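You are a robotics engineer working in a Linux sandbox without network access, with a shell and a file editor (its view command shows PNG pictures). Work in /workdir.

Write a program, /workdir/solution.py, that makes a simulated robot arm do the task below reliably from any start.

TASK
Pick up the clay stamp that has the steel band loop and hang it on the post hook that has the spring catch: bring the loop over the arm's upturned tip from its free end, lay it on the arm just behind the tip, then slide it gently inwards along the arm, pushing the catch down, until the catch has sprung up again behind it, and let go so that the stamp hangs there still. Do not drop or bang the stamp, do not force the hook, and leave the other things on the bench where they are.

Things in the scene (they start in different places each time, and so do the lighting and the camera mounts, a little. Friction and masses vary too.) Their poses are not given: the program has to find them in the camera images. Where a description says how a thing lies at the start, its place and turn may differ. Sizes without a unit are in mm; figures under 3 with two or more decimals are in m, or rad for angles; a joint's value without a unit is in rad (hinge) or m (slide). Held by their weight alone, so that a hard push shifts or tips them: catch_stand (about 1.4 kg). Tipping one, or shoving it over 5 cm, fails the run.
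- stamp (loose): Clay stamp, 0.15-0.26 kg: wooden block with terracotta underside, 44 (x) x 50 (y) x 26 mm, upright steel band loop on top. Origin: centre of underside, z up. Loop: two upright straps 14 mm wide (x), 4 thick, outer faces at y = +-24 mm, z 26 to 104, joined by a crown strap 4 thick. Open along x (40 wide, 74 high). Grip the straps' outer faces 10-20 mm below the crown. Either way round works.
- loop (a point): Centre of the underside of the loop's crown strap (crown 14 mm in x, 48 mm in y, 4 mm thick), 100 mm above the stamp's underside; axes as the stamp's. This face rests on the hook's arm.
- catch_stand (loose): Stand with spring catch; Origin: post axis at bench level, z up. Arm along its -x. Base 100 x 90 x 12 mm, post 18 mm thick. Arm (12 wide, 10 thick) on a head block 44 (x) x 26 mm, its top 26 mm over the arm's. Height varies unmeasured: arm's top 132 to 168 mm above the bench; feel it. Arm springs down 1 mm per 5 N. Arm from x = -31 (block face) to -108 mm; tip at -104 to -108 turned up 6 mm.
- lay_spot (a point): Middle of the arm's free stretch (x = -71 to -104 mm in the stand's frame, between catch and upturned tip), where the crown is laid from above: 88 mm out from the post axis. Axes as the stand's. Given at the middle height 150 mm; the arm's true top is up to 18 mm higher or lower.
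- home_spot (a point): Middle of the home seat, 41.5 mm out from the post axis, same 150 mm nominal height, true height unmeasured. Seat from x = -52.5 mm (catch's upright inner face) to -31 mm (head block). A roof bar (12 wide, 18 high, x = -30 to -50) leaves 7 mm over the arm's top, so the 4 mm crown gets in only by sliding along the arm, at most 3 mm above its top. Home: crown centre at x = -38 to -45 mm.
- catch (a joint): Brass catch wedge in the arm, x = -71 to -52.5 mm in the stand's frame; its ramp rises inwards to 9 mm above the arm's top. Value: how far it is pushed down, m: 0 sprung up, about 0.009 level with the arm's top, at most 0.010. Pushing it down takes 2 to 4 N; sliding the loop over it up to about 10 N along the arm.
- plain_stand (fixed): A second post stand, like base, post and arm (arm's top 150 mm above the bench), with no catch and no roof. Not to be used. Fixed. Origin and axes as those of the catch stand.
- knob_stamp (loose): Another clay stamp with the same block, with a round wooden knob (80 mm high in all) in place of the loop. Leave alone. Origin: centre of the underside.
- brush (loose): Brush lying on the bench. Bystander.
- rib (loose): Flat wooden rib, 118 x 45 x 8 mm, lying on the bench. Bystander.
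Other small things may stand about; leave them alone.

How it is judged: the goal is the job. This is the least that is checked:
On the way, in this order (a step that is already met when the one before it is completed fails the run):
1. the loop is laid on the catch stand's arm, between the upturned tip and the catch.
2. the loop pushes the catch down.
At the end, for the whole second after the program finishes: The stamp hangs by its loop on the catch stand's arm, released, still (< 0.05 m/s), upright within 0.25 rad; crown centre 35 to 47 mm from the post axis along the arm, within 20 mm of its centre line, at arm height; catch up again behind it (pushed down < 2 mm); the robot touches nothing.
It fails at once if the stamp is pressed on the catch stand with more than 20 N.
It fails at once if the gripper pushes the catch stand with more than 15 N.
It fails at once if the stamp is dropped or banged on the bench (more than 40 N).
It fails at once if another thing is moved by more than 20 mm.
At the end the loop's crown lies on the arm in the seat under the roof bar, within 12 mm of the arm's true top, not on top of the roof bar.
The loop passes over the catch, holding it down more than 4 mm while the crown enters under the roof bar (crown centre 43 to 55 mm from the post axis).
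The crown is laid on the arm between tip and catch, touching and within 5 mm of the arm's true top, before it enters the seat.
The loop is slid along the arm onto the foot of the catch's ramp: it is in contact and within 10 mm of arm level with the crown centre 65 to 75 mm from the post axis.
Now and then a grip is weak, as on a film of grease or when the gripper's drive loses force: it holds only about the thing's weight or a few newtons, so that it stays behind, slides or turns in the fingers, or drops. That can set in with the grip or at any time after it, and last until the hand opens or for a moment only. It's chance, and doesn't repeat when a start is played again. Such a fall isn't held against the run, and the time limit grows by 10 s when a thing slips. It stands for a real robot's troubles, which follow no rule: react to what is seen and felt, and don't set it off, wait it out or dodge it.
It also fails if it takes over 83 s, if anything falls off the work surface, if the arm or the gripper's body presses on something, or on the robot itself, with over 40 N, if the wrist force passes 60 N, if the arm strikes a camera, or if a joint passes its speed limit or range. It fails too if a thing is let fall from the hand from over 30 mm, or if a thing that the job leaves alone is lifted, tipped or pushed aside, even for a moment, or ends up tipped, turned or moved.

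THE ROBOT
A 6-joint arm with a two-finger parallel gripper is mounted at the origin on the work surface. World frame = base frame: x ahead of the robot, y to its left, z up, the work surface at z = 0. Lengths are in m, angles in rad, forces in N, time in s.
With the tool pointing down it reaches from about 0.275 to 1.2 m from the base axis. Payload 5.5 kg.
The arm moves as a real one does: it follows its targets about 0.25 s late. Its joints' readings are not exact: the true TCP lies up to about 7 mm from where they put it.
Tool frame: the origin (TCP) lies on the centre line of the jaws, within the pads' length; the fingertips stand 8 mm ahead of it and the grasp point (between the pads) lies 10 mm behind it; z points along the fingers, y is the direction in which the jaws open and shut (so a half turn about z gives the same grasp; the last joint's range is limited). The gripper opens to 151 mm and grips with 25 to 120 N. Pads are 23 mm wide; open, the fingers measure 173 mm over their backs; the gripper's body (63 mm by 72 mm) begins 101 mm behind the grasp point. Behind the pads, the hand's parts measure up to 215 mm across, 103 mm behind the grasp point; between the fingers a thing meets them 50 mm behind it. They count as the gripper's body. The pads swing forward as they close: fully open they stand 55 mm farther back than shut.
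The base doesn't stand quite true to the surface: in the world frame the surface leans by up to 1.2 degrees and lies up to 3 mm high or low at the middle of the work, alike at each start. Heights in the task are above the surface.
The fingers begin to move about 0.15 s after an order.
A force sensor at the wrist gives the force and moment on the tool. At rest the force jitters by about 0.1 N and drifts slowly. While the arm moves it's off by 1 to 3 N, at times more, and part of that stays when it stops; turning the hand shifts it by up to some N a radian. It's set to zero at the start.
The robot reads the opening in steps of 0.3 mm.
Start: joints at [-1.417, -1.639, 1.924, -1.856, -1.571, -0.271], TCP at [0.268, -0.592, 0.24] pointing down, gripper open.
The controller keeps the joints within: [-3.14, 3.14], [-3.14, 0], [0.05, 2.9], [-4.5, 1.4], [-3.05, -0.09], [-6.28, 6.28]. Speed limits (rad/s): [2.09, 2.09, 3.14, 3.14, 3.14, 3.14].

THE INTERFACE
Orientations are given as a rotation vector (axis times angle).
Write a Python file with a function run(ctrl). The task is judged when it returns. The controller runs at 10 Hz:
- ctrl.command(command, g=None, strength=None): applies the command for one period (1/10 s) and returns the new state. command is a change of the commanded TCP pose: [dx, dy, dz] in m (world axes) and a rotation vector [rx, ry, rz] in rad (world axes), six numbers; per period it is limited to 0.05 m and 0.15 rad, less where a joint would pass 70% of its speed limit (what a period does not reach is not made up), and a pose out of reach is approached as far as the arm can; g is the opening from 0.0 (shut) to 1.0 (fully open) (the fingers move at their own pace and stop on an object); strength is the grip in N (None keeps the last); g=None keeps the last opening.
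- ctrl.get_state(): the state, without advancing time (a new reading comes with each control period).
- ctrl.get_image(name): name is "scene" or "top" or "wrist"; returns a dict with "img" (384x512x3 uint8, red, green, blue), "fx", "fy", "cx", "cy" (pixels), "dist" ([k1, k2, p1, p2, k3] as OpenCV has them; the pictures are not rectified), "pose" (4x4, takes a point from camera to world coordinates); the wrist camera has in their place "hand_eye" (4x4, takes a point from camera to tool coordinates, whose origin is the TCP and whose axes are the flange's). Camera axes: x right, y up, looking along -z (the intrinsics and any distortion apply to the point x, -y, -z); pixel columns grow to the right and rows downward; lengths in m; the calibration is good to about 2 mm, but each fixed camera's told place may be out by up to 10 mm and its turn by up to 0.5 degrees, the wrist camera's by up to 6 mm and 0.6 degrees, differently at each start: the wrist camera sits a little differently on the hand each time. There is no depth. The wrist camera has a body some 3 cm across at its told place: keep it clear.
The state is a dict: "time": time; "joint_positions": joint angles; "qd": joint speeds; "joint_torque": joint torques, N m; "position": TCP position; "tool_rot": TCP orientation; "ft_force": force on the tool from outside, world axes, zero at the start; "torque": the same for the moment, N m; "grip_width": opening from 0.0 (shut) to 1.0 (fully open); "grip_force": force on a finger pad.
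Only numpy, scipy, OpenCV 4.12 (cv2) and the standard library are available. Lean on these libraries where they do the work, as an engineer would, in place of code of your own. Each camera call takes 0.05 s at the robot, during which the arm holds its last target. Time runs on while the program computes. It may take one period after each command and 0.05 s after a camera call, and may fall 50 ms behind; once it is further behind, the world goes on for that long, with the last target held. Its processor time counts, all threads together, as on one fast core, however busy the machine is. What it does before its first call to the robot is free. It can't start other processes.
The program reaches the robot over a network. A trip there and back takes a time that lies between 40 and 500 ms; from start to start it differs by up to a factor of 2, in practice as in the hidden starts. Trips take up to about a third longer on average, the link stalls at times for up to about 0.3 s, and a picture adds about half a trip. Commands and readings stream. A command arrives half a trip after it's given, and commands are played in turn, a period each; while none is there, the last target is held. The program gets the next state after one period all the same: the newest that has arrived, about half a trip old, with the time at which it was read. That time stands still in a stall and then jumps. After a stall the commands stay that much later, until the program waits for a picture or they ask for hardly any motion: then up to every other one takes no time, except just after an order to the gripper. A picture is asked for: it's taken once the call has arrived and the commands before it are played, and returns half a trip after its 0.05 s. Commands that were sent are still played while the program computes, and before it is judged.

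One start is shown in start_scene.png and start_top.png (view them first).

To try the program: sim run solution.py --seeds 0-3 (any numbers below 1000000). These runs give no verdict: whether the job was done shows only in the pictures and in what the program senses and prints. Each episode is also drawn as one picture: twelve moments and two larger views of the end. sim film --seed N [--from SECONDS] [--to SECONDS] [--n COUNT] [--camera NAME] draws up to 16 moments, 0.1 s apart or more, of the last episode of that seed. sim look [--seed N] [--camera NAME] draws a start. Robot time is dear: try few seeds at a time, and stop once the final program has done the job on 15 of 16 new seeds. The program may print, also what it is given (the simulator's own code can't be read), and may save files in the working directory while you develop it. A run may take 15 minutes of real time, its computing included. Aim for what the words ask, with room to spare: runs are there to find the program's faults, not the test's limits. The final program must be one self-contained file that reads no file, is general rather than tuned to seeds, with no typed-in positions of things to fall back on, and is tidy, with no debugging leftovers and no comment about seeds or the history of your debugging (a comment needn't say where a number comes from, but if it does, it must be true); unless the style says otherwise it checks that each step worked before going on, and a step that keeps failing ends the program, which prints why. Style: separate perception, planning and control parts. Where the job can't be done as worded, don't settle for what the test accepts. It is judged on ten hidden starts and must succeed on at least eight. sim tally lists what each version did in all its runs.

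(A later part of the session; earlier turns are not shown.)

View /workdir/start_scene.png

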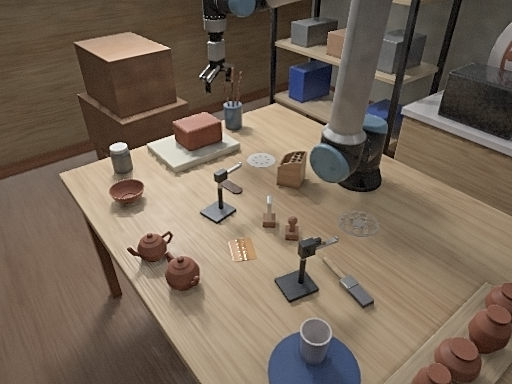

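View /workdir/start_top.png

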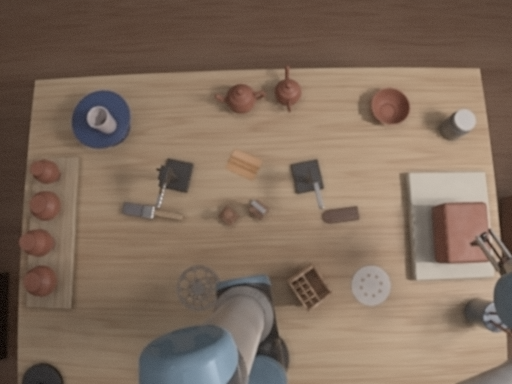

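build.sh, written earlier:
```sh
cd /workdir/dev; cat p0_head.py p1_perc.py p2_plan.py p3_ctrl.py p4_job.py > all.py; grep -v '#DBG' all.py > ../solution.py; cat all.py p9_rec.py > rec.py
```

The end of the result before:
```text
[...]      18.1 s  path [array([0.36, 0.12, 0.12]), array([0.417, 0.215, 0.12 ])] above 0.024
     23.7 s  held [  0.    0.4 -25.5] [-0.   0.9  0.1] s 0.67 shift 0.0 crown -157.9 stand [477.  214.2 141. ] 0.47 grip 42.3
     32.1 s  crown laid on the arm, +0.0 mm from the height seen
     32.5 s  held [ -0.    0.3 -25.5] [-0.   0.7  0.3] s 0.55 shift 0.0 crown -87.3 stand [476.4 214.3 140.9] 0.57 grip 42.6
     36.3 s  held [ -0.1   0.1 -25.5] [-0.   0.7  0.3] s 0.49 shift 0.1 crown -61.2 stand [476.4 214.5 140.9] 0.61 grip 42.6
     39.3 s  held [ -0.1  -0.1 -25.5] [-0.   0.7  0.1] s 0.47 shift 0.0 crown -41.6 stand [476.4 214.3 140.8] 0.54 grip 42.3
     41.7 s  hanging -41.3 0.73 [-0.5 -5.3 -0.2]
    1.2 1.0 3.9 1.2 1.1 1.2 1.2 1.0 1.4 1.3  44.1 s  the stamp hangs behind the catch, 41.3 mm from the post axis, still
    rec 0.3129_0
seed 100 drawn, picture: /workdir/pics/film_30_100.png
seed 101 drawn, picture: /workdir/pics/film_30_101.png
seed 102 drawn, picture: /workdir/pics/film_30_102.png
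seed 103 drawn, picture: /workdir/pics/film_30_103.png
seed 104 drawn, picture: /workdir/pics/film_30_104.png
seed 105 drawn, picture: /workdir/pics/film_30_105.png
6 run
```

```bash
cd /workdir && sh dev/build.sh; wc -l dev/p*.py solution.py; cat dev/p0_head.py dev/p1_perc.py
```

```bash
cd /workdir && cat dev/p2_plan.py dev/p3_ctrl.py
```

```bash
cd /workdir && cat dev/p4_job.py; cat dev/p9_rec.py dev/lib.py; sim tally
```

```text
    83 dev/p0_head.py
   609 dev/p1_perc.py
   170 dev/p2_plan.py
   149 dev/p3_ctrl.py
   327 dev/p4_job.py
    33 dev/p9_rec.py
    11 dev/probe0.py
    25 dev/probe1.py
    35 dev/probe2.py
  1324 solution.py
  2766 total
"""Hang the loop stamp on the stand with the spring catch.

Perception  fits edge models of the stamps, the stands and the fingertips to the pictures.
Planning    turns the fitted poses into viewpoints, a grip and a carrying path.
Control     streams smooth moves and force-guarded moves to the arm.
Job         runs the steps in order, checks each one and grips anew after a slip.

Lengths are in m unless marked MM. A pose is a 4x4 matrix.
"""
import itertools
from collections import deque, namedtuple
from dataclasses import dataclass, replace
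from functools import cached_property

import cv2
import numpy as np
from scipy import ndimage
from scipy.spatial import ConvexHull
from scipy.spatial.transform import Rotation, Slerp

cv2.setNumThreads(1)

MM = 1e-3
UP = np.array([0.0, 0.0, 1.0])

# Stamp, in its own frame.
CROWN = np.array([0, 0, 100]) * MM      # centre of the crown's underside
LOOP_WIDTH = 48 * MM

# Stand, in its own frame.
NOMINAL_ARM_Z = 150 * MM
ARM_Z_SPREAD = 18 * MM
ARM_STIFFNESS = 5 / MM        # N/m
TIP_X = -110 * MM
LAY_X = -88 * MM
HOME_X = -41.5 * MM

# Gripper.
MAX_OPENING = 151 * MM
LINK_LENGTH = 80.3 * MM       # makes the pads swing back 55 mm when fully open


class StepFailed(Exception):
    """A step could not be done; the message says why."""


def pose_of(position, rotation=None):
    pose = np.eye(4)
    pose[:3, 3] = position
    if rotation is not None:
        pose[:3, :3] = rotation.as_matrix()
    return pose


def upright(position, yaw):
    return pose_of(position, Rotation.from_euler("z", yaw))


def moved(pose, shift):
    return pose_of(shift) @ pose


def apply(pose, points):
    return np.asarray(points) @ pose[:3, :3].T + pose[:3, 3]


def flat_distance(a, b):
    return np.hypot(a[0] - b[0], a[1] - b[1])


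def yaw_of(pose):
    return np.arctan2(pose[1, 0], pose[0, 0])


def tool_pose(state):
    return pose_of(state["position"], Rotation.from_rotvec(state["tool_rot"]))


def fingertip_z(opening):
    """How far the fingertips stand ahead of the TCP at this opening."""
    return 8 * MM - LINK_LENGTH + np.sqrt(LINK_LENGTH ** 2 - (opening / 2 + 0.7 * MM) ** 2)


# ======================================================================================
# Perception
# ======================================================================================

def box(x, y, z):
    """Corners of a box, from its ranges in mm."""
    return np.array(list(itertools.product(x, y, z))) * MM


def prism(half_width, outline):
    """Corners of an (x, z) outline drawn out along y, in mm."""
    return np.array([(x, y, z) for y in (-half_width, half_width) for x, z in outline]) * MM


def finger_parts(opening):
    """Corners of the pads and their links in the tool frame, one array per convex part."""
    half, tip = opening / 2 / MM, fingertip_z(opening) / MM
    parts = [box((-12, 12), (half, half + 11), (tip - 38, tip)),
             np.r_[box((-12, 12), (half + 7, half + 20), (tip - 44, tip - 36)),
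                   box((-12, 12), (7, 25), (-125, -115))],
             np.r_[box((-17, 17), (half + 20, half + 40), (tip - 56, tip - 46)),
                   box((-17, 17), (15, 45), (-140, -130))]]
    return [part * [1, side, 1] for part in parts for side in (-1, 1)]


def faces_of(corners):
    """Plane equations of a convex solid, positive outside."""
    return np.unique(ConvexHull(corners).equations.round(7), axis=0)


def edge_samples(corners, step):
    """Point, direction, and both faces' normals and widths, at every step along a convex solid's edges."""
    hull = ConvexHull(corners)
    for i, neighbours in enumerate(hull.neighbors):
        for j in neighbours[neighbours > i]:
            normals = hull.equations[[i, j], :3]
            if normals[0] @ normals[1] > 0.95:
                continue
            a, b = corners[np.intersect1d(hull.simplices[i], hull.simplices[j])]
            length = np.linalg.norm(b - a)
            along, count = (b - a) / length, max(1, round(length / step))
            widths = [np.linalg.norm(np.cross(corners[hull.simplices[k]] - a, along), axis=1).max() for k in (i, j)]
            for k in range(count):
                yield a + (b - a) * (k + 0.5) / count, along, normals, widths


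class Model:
    """Convex solids and points sampled along their edges.

    The `raised` solids are of steel and move up together by a variable `lift`, like a stand's head.
    """

    def __init__(self, step, steel=(), wood=(), raised=()):
        solids = [(corners, kind == "wood", float(kind == "raised")) for kind, group in
                  (("steel", steel), ("wood", wood), ("raised", raised)) for corners in group]
        self.solids = [(faces_of(corners), *flags) for corners, *flags in solids]
        samples = [(*sample, *flags) for corners, *flags in solids for sample in edge_samples(corners, step)]
        columns = [np.array(column) for column in zip(*samples)]
        points, (n1, n2) = columns[0], columns[2].transpose(1, 0, 2)
        side1, side2, corner = (self._inside(points + 0.2 * MM * d) for d in (n1 - n2, n2 - n1, n1 + n2))
        real = (side1 | side2) == corner      # drops the seams between flush solids
        self.points, self.along, self.normals, self.widths, self.wooden, self.raised = (c[real] for c in columns)
        self.weight = np.ones(len(self.points))

    def _inside(self, points):
        return np.any([(points @ f[:, :3].T + f[:, 3]).max(1) < 0 for f, *_ in self.solids], axis=0)

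    def lifted(self, lift):
        return self.points + np.outer(self.raised * lift, UP)

    def hides(self, points, eye, lift, margin):
        """Which points this model hides from the eye if its steel is grown by `margin` (one per point)."""
        hidden = np.zeros(len(points), bool)
        for faces, wooden, is_raised in self.solids:
            offset = faces[:, 3] - faces[:, 2] * lift * is_raised + 0.05 * MM
            height = points @ faces[:, :3].T + offset - (0 if wooden else margin[:, None])
            rate = (eye - points) @ faces[:, :3].T + 1e-12
            crossing = -height / rate
            enter = np.where(rate < 0, crossing, 0).max(1).clip(0)
            hidden |= enter < np.where(rate > 0, crossing, 1).min(1)
        return hidden


BLOCK = box((-22, 22), (-25, 25), (0, 26))


def stamp_model(step):
    loop = [box((-7, 7), (-24, 24), (100, 104)), box((-7, 7), (-24, -20), (26, 100)),
            box((-7, 7), (20, 24), (26, 100))]
    return Model(step, steel=loop, wood=[BLOCK])


def knob_stamp_model(step):
    knob = [(15 * np.cos(t), 15 * np.sin(t), z) for t in np.arange(12) * np.pi / 6 for z in (64, 66)]
    return Model(step, wood=[BLOCK, np.array(knob) * MM])


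def stand_model(step, with_catch):
    """A stand as it shows in the pictures, with its arm at the nominal height."""
    head = [box((-31, 13), (-13, 13), (136, 174.5)), box((-104, -31), (-6, 6), (140, 150)),
            prism(6, [(-104, 140), (-108, 140), (-110, 156), (-106, 156), (-104, 150)])]
    if with_catch:
        roof, screw = box((-50, -31), (-6, 6), (157, 173.5)), box((-4, 4), (13, 27), (158.5, 160.5))
        head += [roof, screw, prism(5, [(-71, 150.5), (-52.5, 150.5), (-52.5, 159)])]
    return Model(step, steel=[box((-36, 64), (-45, 45), (0, 12))], raised=head)


def fingertip_model():
    """The ends of the fully open fingers, in the tool frame."""
    half, tip = MAX_OPENING / 2 / MM, fingertip_z(MAX_OPENING) / MM
    model = Model(1.5 * MM, steel=[box((-11.5, 11.5), (side * half, side * (half + 10)), (tip - 30, tip))
                                   for side in (-1, 1)])
    model.weight = 1.0 * (model.points[:, 2] > (tip - 0.1) * MM)
    return model


STAMP, ROUGH_STAMP = stamp_model(2 * MM), stamp_model(6 * MM)
KNOB_STAMP = knob_stamp_model(6 * MM)
CATCH_STAND, ROUGH_STAND = stand_model(3 * MM, True), stand_model(8 * MM, False)
FINGERTIPS = fingertip_model()

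# The edge points of a model that face a camera: their index in the model, place in the world
# and in the picture, normal in the picture, weight, and whether they are sure to show.
Edges = namedtuple("Edges", "index points pixels normals weights sure")


@dataclass
class Thing:
    """A model at a pose in the world, and how well the pictures support it."""
    model: Model
    pose: np.ndarray
    lift: float = 0.0
    score: float = 0.0

    def at(self, x=0.0, y=0.0, z=0.0):
        return apply(self.pose, [x, y, z])

    def on_arm(self, x, above=0.0):
        return self.at(x, 0.0, NOMINAL_ARM_Z + self.lift + above)

    def eye(self, view):
        return apply(np.linalg.inv(self.pose), view.pose[:3, 3])

    def visible(self, local, view, others, wooden=False):
        """Which points, given in this thing's frame, neither it nor the others hide.

        Points close beside another part's outline count as hidden, as their edges would merge.
        """
        margin = np.full(len(local), 1.8 * MM)
        hidden = self.model.hides(local, self.eye(view), self.lift, margin * wooden)
        for other in others:
            points = apply(np.linalg.inv(other.pose) @ self.pose, local)
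            hidden |= other.model.hides(points, other.eye(view), other.lift, margin)
        return ~hidden

    def edges(self, view, others=()):
        model, local = self.model, self.model.lifted(self.lift)
        index = np.flatnonzero(self.visible(local, view, others, model.wooden))
        points = apply(self.pose, local[index])
        pixels = view.project(points)
        tangent = view.project(points + model.along[index] @ self.pose[:3, :3].T * MM) - pixels
        length = np.linalg.norm(tangent, axis=1) + 1e-9
        # Breadth in pixels of the two faces at each edge, negative where they face away.
        sight = self.eye(view) - local[index]
        breadth = (model.normals[index] * sight[:, None]).sum(-1) * model.widths[index]
        breadth *= view.focal[0] / (sight ** 2).sum(-1, keepdims=True)
        # Wood shows its outline. Steel shows the rims of its upward faces, as its sides mirror the bench.
        sure = np.where(model.wooden[index], breadth.min(1) < 0, model.normals[index, :, 2].max(1) > 0.7)
        # A face seen edge-on shows as one line, which must not count twice.
        apart = np.where(breadth > 0, breadth / 2.5, 1).min(1).clip(0, 1)
        weights = np.where(sure, 1, np.where(model.wooden[index], 0.15, 0.4) * apart)
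        weights = weights * model.weight[index] * length / length.max(initial=1e-9)
        return Edges(index, points, pixels, tangent[:, ::-1] * [-1, 1] / length[:, None], weights, sure)


class View:
    """A picture with its camera and its colour edges."""
    DIRECTIONS = 12
    HALF_CONTRAST = 2.5      # gradient (Lab units per pixel) that counts as half an edge

    def __init__(self, shot, pose, tool=None, opening=None):
        self.focal = np.array([shot["fx"], shot["fy"]])
        self.centre = np.array([shot["cx"], shot["cy"]])
        self.dist = np.asarray(shot["dist"], float)
        self.pose, self.tool, self.opening = pose, tool, opening
        self.lab = cv2.cvtColor(shot["img"].astype(np.float32) / 255, cv2.COLOR_RGB2Lab)
        self.blocked = np.zeros(self.lab.shape[:2], np.uint8)
        smooth = cv2.GaussianBlur(self.lab * np.float32([0.45, 2.0, 1.2]), (0, 0), 0.8)
        gx, gy = (cv2.Sobel(smooth, -1, *d, scale=1 / 8) for d in ((1, 0), (0, 1)))
        total = np.ones((1, 3), np.float32)
        self.tensor = cv2.merge([cv2.transform(g, total) for g in (gx * gx, gx * gy, gy * gy)])
        self._oriented = None

    def project(self, points):
        # Written out because cv2.projectPoints also builds Jacobians, too slow for the searches.
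        local = (np.asarray(points) - self.pose[:3, 3]) @ self.pose[:3, :3]
        xy = local[..., :2] * [1, -1] / np.maximum(-local[..., 2:], 1e-3)
        r2 = np.minimum((xy ** 2).sum(-1, keepdims=True), 2.0)
        k1, k2, p1, p2, k3 = self.dist
        tangential = 2 * xy * (xy @ [p2, p1])[..., None] + r2 * [p2, p1]
        return (xy * (1 + r2 * (k1 + r2 * (k2 + r2 * k3))) + tangential) * self.focal + self.centre

    def on_plane(self, pixels, z):
        """The world points at height z that are seen at these pixels."""
        matrix = np.block([[np.diag(self.focal), self.centre[:, None]], [0, 0, 1]])
        xy = cv2.undistortPoints(np.float64(pixels).reshape(-1, 1, 2), matrix, self.dist)[:, 0]
        rays = np.c_[xy[:, 0], -xy[:, 1], -np.ones(len(xy))] @ self.pose[:3, :3].T
        return self.pose[:3, 3] + rays * ((z - self.pose[2, 3]) / rays[:, 2:])

    def block_hand(self):
        """Marks the part of a wrist picture that the gripper fills."""
        for part in finger_parts(self.opening):
            outline = cv2.convexHull(self.project(apply(self.tool, part)).round().astype(np.int32))
            cv2.fillConvexPoly(self.blocked, outline, 1)
        palm_row = self.project(apply(self.tool, [0.017, 0, -0.12]))[1]
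        self.blocked[int(palm_row):] = 1
        self.blocked = cv2.dilate(self.blocked, np.ones((3, 3), np.uint8))
        if self._oriented is not None:
            self._oriented *= 1 - self.blocked

    @cached_property
    def greyness(self):
        """1 on colourless things such as steel, 0 on the bench's wood and all that is as colourful."""
        _, a, b = cv2.split(cv2.GaussianBlur(self.lab, (0, 0), 0.8))
        chroma = cv2.magnitude(a, b)
        bench = float(np.percentile(chroma[self.blocked == 0][::7], 60))
        return ((0.8 - chroma / bench) / 0.5).clip(0, 1) * (1 - self.blocked)

    @cached_property
    def brownness(self):
        """1 on the stamps' wood, which is redder than the bench; 0 on the bench, its shadows and steel."""
        _, a, b = cv2.split(cv2.GaussianBlur(self.lab, (0, 0), 1.0))
        bench = float(np.median((a / np.maximum(b, 1))[self.blocked == 0][::7]))
        return ((a - bench * b - 0.5) / 4).clip(0, 1) * (b / 6 - 1).clip(0, 1) * (1 - self.blocked)

    def sample(self, image, pixels, outside=0):
        pixels = np.float32(pixels)
        values = cv2.remap(image, pixels.reshape(-1, pixels.shape[-2], 2), None, cv2.INTER_LINEAR,
                           borderValue=outside)
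        return values.reshape(pixels.shape[:-1] + image.shape[2:])

    def sees(self, pixels):
        return self.sample(self.blocked, pixels, outside=1) == 0

    def contrast(self, pixels, normals):
        """Strength of the edges that run across the normals."""
        xx, xy, yy = np.moveaxis(self.sample(self.tensor, pixels), -1, 0)
        nx, ny = np.moveaxis(normals, -1, 0)
        across = (xx * nx * nx + 2 * xy * nx * ny + yy * ny * ny).clip(0)
        return (np.sqrt(across) - np.sqrt((xx + yy - across).clip(0))).clip(0)

    def support(self, pixels, normals):
        """Edge evidence from 0 to 1, forgiving a pixel's offset; made for many poses at once."""
< truncated lines 348-402 >
...n_filter1d(profile, 1.5, axis=1, mode="nearest")
    left, middle, right = profile[:, :-2], profile[:, 1:-1], profile[:, 2:]
    evidence = middle ** 2 / (middle ** 2 + view.HALF_CONTRAST ** 2) * ((middle > left) & (middle >= right))
    pick = np.arange(len(pixels)), (evidence * np.exp(-0.5 * (offsets[1:-1] / reach) ** 2)).argmax(1)
    bend = np.minimum(left[pick] - 2 * middle[pick] + right[pick], -1e-6)
    fraction = (0.5 * (left[pick] - right[pick]) / bend).clip(-0.5, 0.5)
    return offsets[1:-1][pick[1]] + 0.25 * fraction, evidence[pick]


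def refine(thing, views, slack, others=(), pivot=(0, 0, 0), prior=None):
    """Fits a thing's edges to the pictures by reweighted least squares.

    `slack` is how far x, y, z, the turns about these axes through `pivot`, and the lift
    are expected to stray from `prior` (by default the thing as given), in the thing's frame.
    The score is the amount of edge found where it belongs, relative to the sure edges in sight.
    """
    pixel_noise = 1.5       # large, because neighbouring edge points err together
    prior = prior or thing
    slack, about = np.asarray(slack, float), pose_of(pivot)

    def varied(p):
        change = about @ pose_of(p[:3], Rotation.from_rotvec(p[3:6])) @ np.linalg.inv(about)
        return replace(thing, pose=prior.pose @ change, lift=prior.lift + p[6])

    start = np.linalg.inv(prior.pose @ about) @ thing.pose @ about
    params = np.r_[start[:3, 3], Rotation.from_matrix(start[:3, :3]).as_rotvec(), thing.lift - prior.lift]
    for reach in (2.5, 2.0, 1.5, 1.25, 1.0, 1.0):
        current, nudged = varied(params), [varied(params + 1e-4 * d) for d in np.eye(7)]
        rows, wanted, found, total = [np.diag(1 / slack)], [-params / slack], 0.0, 1e-9
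        for view in views:
            index, _, pixels, normals, weights, sure = current.edges(view, others)
            if not len(index):
                continue
            facing, weights = weights @ sure, weights * view.sees(pixels)
            offset, evidence = nearest_edges(view, pixels, normals, reach)
            shifted = view.project([apply(n.pose, n.model.lifted(n.lift)[index]) for n in nudged])
            trust = weights * evidence / (1 + (2 * offset / reach) ** 2)
            scale = np.sqrt(trust) / pixel_noise
            rows.append(((shifted - pixels) * normals).sum(-1).T / 1e-4 * scale[:, None])
            wanted.append(offset * scale)
            found += (weights * evidence * np.exp(-0.5 * (offset / 0.8) ** 2)).sum()
            total += max(weights @ sure, 0.6 * facing)
        params = params + np.linalg.lstsq(np.vstack(rows), np.concatenate(wanted), rcond=None)[0]
    return replace(varied(params), score=found / total)


def peaks(image, radius, count):
    """Pixels (column, row) of the highest local maxima."""
    size = 2 * int(radius) + 1
    rows, columns = np.nonzero((image == cv2.dilate(image, np.ones((size, size)))) & (image > 0))
    order = np.argsort(-image[rows, columns])[:count]
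    return np.c_[columns[order], rows[order]]


def blobs(feature, size):
    """How much a feature stands out in patches about `size` pixels across."""
    inner, outer = (cv2.blur(feature, (int(k * size) | 1,) * 2) for k in (0.8, 1.8))
    return inner - outer


def pixels_per_metre(view, z):
    return view.focal[0] / (view.pose[2, 3] - z)


def within_reach(points):
    """The points that lie in front of the robot, where it can work with the tool pointing down."""
    radius = np.linalg.norm(points[:, :2], axis=1)
    return points[(radius > 0.3) & (radius < 0.95) & (points[:, 0] > 0.15)]


SQUARE = np.array([p for p in grid(span(1, 0.25), span(1, 0.25)) if abs(p).max() == 1])


def find_stands(top):
    """Both post stands, roughly, from the top camera."""
    size = 0.095 * pixels_per_metre(top, 0)
    dark_steel = top.greyness * (1.2 - top.lab[..., 0] / 100)
    stands = []
    for spot in within_reach(top.on_plane(peaks(blobs(dark_steel, size), size, 16), 0.012))[:6]:
        guess = Thing(ROUGH_STAND, upright([*spot[:2], 0], 0))
        stand = search(turned(guess, np.arange(40) * np.pi / 20), [top], grid(*[span(0.028, 0.004)] * 2))
        stand = refine(stand, [top], [0.01, 0.01, 1e-4, 1e-4, 1e-4, 0.1, 0.01])
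        plate, around = (top.sample(dark_steel, top.project(apply(stand.pose, outline + [0.014, 0, 0.012])))
                         for outline in (0.03 * SQUARE, 0.07 * SQUARE))
        stands.append(replace(stand, score=stand.score * (plate.mean() - 2 * around.mean())))
    return sorted(stands, key=lambda s: -s.score)[:2]


def fit_rough_stand(guess, view):
    """A stand seen by the top camera, found again in a wrist picture."""
    stand = search(turned(guess, span(0.12, 0.06), span(12 * MM, 12 * MM)), [view],
                   grid(*[span(0.027, 0.003)] * 2))
    stand = search(turned(stand, span(0.04, 0.04), span(ARM_Z_SPREAD, 6 * MM)), [view],
                   grid(*[span(0.0045, 0.0015)] * 2))
    return refine(stand, [view], [0.01, 0.01, 0.003, 0.003, 0.003, 0.1, 0.02])


def fit_catch_stand(guess, views):
    """The catch stand's pose and the height of its arm, from close pictures."""
    stand = search(turned(guess, span(0.03, 0.03), span(ARM_Z_SPREAD, 6 * MM)), views,
                   grid(span(0.006, 0.0015), span(0.006, 0.0015), span(0.006, 0.003)))
    level = replace(stand, pose=upright(stand.at(), yaw_of(stand.pose)))
    return refine(replace(stand, model=CATCH_STAND), views, [0.01, 0.01, 0.008, 0.015, 0.012, 0.1, 0.02], prior=level)


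def catch_evidence(stand, views):
    """How far the colours at the catch and the roof bar differ from the bare arm's (Lab units)."""
    differences = []
    for view in views:
        spots = [[stand.on_arm(x + dx, above) for dx in span(4 * MM, 2 * MM)]
                 for x, above in ((LAY_X, 0), (-63 * MM, 4 * MM), (-41 * MM, 25 * MM))]
        bare, catch, roof = np.median(view.sample(view.lab, view.project(spots)), axis=1)
        differences.append(catch[2] - bare[2] + 0.5 * (bare[0] - roof[0]))
    return float(np.mean(differences))


CROWN_TOP = grid([0], span(20 * MM, 2.5 * MM), [104.2 * MM])
BLOCK_TOP = grid(span(18 * MM, 6 * MM), span(21 * MM, 7 * MM), [26.2 * MM])


def colour_checked(stamp, view, others=()):
    """The stamp, with its score lowered unless its crown looks grey and its block brown."""
    score = stamp.score
    for image, points, enough in ((view.greyness, CROWN_TOP, 0.6), (view.brownness, BLOCK_TOP, 0.35)):
        pixels = view.project(apply(stamp.pose, points))
        seen = stamp.visible(points, view, others) & view.sees(pixels)
        if seen.any():
            score *= min(1.0, 0.2 + 0.8 * view.sample(image, pixels)[seen].mean() / enough)
    return replace(stamp, score=score)


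ON_BENCH_SLACK = [0.005, 0.005, 0.003, 0.003, 0.003, 0.1, 1]


def standing_at(model, spots, view, bench_z):
    """Fits a model standing on the bench near each spot, at any turn."""
    shifts = grid(*[span(0.016, 1.3 / pixels_per_metre(view, bench_z))] * 2)
    for spot in spots:
        guess = Thing(model, upright([*spot[:2], bench_z], 0))
        thing = search(turned(guess, np.arange(15) * np.pi / 15), [view], shifts)
        yield refine(thing, [view], ON_BENCH_SLACK)


def distinct(things):
    """The things by falling score, without repeats of one place."""
    kept = []
    for thing in sorted(things, key=lambda t: -t.score):
        if all(np.linalg.norm(thing.at() - other.at()) > 0.03 for other in kept):
            kept.append(thing)
    return kept


def find_stamps(view, bench_z):
    """Candidates for the upright loop stamp in a wrist picture: a grey crown over a brown block."""
    grey, brown, crown_z = view.greyness, view.brownness, bench_z + 104 * MM
    size = 0.02 * pixels_per_metre(view, crown_z)
    pixels = peaks(blobs(grey, size), size, 80)
    spots = view.on_plane(pixels, crown_z)
    below = view.project(spots - 78 * MM * UP)
    promise = view.sample(blobs(grey, size), pixels) * (0.1 + view.sample(blobs(brown, 2 * size), below))
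    stamps = standing_at(ROUGH_STAMP, within_reach(spots[np.argsort(-promise)])[:6], view, bench_z)
    return distinct(replace(colour_checked(stamp, view), model=STAMP) for stamp in stamps)


def find_knob_stamps(view, bench_z):
    """Candidates for the knob stamp, scored by how well its outline holds a brown patch."""
    brown, z = view.brownness, bench_z + 35 * MM
    size = 0.05 * pixels_per_metre(view, z)
    spots = within_reach(view.on_plane(peaks(blobs(brown, size), 0.7 * size, 30), z))
    found = []
    for knob in standing_at(KNOB_STAMP, spots[:10], view, bench_z):
        inside = np.zeros_like(view.blocked)
        cv2.fillConvexPoly(inside, cv2.convexHull(knob.edges(view).pixels.round().astype(np.int32)), 1)
        near, far = (cv2.dilate(inside, np.ones((k, k), np.uint8)) for k in (5, 15))
        patch, around = cv2.mean(brown, inside)[0], cv2.mean(brown, far - near)[0]
        found.append(replace(knob, score=patch - 1.5 * around))
    return distinct(found)


def fit_standing_stamp(guess, views, others):
    """The stamp on the bench, from close pictures; its height is taken as guessed if there is but one."""
    across, height = (6 * MM, 14 * MM) if len(views) > 1 else (18 * MM, 0.0)
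    stamp = search(turned(guess, span(0.15, 0.075)), views,
                   grid(*[span(across, 1.5 * MM)] * 2, span(height, 2 * MM)), others)
    level = replace(stamp, pose=upright(stamp.at(), yaw_of(stamp.pose)))
    stamp = refine(stamp, views, [0.01, 0.01, height + MM, 0.015, 0.015, 0.1, 1], others, CROWN, level)
    return colour_checked(stamp, views[-1], others)


def pitched(stamp, pitches):
    """Copies of the stamp, swung about its crown."""
    return [replace(stamp, pose=stamp.pose @ pose_of(CROWN, Rotation.from_euler("y", pitch)) @ pose_of(-CROWN))
            for pitch in pitches]


def fit_held_stamp(expected, view, others, resting):
    """The stamp between the fingers, where expected unless it is clearly elsewhere.

    In the air it can have slid down; resting on the arm it can have stayed behind along it.
    Either way it can have turned about the closing axis.
    """
    along, down = (3 * MM, 0.5 * MM) if resting else (0.3 * MM, 2 * MM)
    slack = [along, 2 * MM, down, 0.01, 0.03, 0.02, 1]
    near = refine(expected, [view], slack, others, CROWN)
    if resting:
        shifts = grid(np.arange(-22, 10, 0.5) * MM, [0]) @ upright([0, 0, 0], yaw_of(near.pose))[:3, :3].T
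    else:
        shifts = grid([0], [0], np.arange(-34, 4, 0.75) * MM)
    far = refine(search(pitched(near, span(0.4, 0.02)), [view], shifts, others), [view], slack, others, CROWN)
    return colour_checked(far if far.score > 1.1 * near.score else near, view, others)


def fit_hanging_stamp(stand, view):
    """The stamp hanging anywhere on the stand's arm."""
    guess = Thing(STAMP, stand.pose @ pose_of([(TIP_X + HOME_X) / 2, 0, NOMINAL_ARM_Z + stand.lift] - CROWN))
    shifts = grid(span(40 * MM, MM), span(12 * MM, MM)) @ stand.pose[:3, :3].T
    stamp = search(turned(guess, span(0.24, 0.06)), [view], shifts, [stand])
    stamp = search(pitched(stamp, span(0.3, 0.02)), [view], grid(*[span(2 * MM, 0.5 * MM)] * 2), [stand])
    stamp = refine(stamp, [view], [0.003, 0.003, 0.0005, 0.05, 0.05, 0.05, 1], [stand], CROWN)
    return colour_checked(stamp, view, [stand])


def motion_between(thing, first, second):
    """Change at a thing between two pictures from one place, as a multiple of the change beside it."""
    change = cv2.GaussianBlur(second.lab - first.lab, (0, 0), 1.5)
    change = np.linalg.norm(change - np.median(change[::4, ::4], axis=(0, 1)), axis=2)
    outline = cv2.convexHull(first.project(apply(thing.pose, thing.model.points)).round().astype(np.int32))
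    region = cv2.fillConvexPoly(np.zeros_like(first.blocked), outline, 1)
    near, far = (cv2.dilate(region, np.ones((k, k), np.uint8)) for k in (9, 61))
    return np.percentile(change[near > 0], 99.5) / np.percentile(change[far > near], 99.5)


def track_stand(stand, view, others):
    """The stand's place on the bench, brought up to date from one close picture."""
    stand = search([stand], [view], grid(*[span(6 * MM, 0.75 * MM)] * 2), others)
    return refine(stand, [view], [0.005, 0.005, 1e-4, 0.003, 0.003, 0.02, 1e-4], others,
                  pivot=(HOME_X, 0, NOMINAL_ARM_Z + stand.lift))


def crown_along_arm(stamp, stand, view):
    """The crown's x in the stand's frame, taking it to lie at the arm's level."""
    eye, crown = (apply(np.linalg.inv(stand.pose), p) for p in (view.pose[:3, 3], stamp.at(*CROWN)))
    return eye[0] + (crown[0] - eye[0]) * (NOMINAL_ARM_Z + stand.lift - eye[2]) / (crown[2] - eye[2])


def bare_bench(view, bench_z):
    """Points of a 4 cm grid around which the picture shows nothing but bench."""
    points = within_reach(grid(np.arange(0.2, 1.0, 0.04), span(0.8, 0.04), [bench_z]))
    clutter = np.maximum(np.maximum(view.greyness, view.brownness), view.blocked)
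    size = int(0.1 * pixels_per_metre(view, bench_z))
    return points[view.sample(cv2.blur(clutter, (size, size)), view.project(points), outside=1) < 0.12]


def calibrate_hand_eye(told, views):
    """Corrects the wrist camera's told mount by where the open fingertips appear.

    The views must be posed in the tool frame.
    """
    tips = search([Thing(FINGERTIPS, np.eye(4))], views, grid(*[span(0.009, 0.001)] * 2, span(0.0075, 0.0015)))
    tips = refine(tips, views, [0.005, 0.005, 0.005, 1e-4, 1e-4, 0.005, 1], pivot=(0, 0, -0.047))
    return np.linalg.inv(tips.pose) @ told, tips.score


class Cameras:
    """Takes pictures and places the wrist camera's in the world."""

    def __init__(self, ctrl):
        self.ctrl = ctrl
        self.hand_eye = None

    def top(self):
        shot = self.ctrl.get_image("top")
        return View(shot, np.asarray(shot["pose"]))

    def wrist(self):
        """A wrist picture taken with the arm at rest, posed by the best known mount."""
        for _ in range(4):
            shot, state = self.ctrl.get_image("wrist"), self.ctrl.get_state()
            if np.abs(state["qd"]).max() < 0.015:
                break
        if self.hand_eye is None:
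            self.hand_eye = np.asarray(shot["hand_eye"])
        tool = tool_pose(state)
        return View(shot, tool @ self.hand_eye, tool, state["grip_width"] * MAX_OPENING)

    def look(self):
        view = self.wrist()
        view.block_hand()
        return view

    def calibrate(self, views):
        """Corrects the mount from pictures of the open hand, and poses these pictures anew."""
        for view in views:
            view.pose = self.hand_eye
        self.hand_eye, score = calibrate_hand_eye(self.hand_eye, views)
        if score < 0.35:
            raise StepFailed("the fingertips were not found in the wrist pictures")
        for view in views:
            view.pose = view.tool @ self.hand_eye
            view.block_hand()
```

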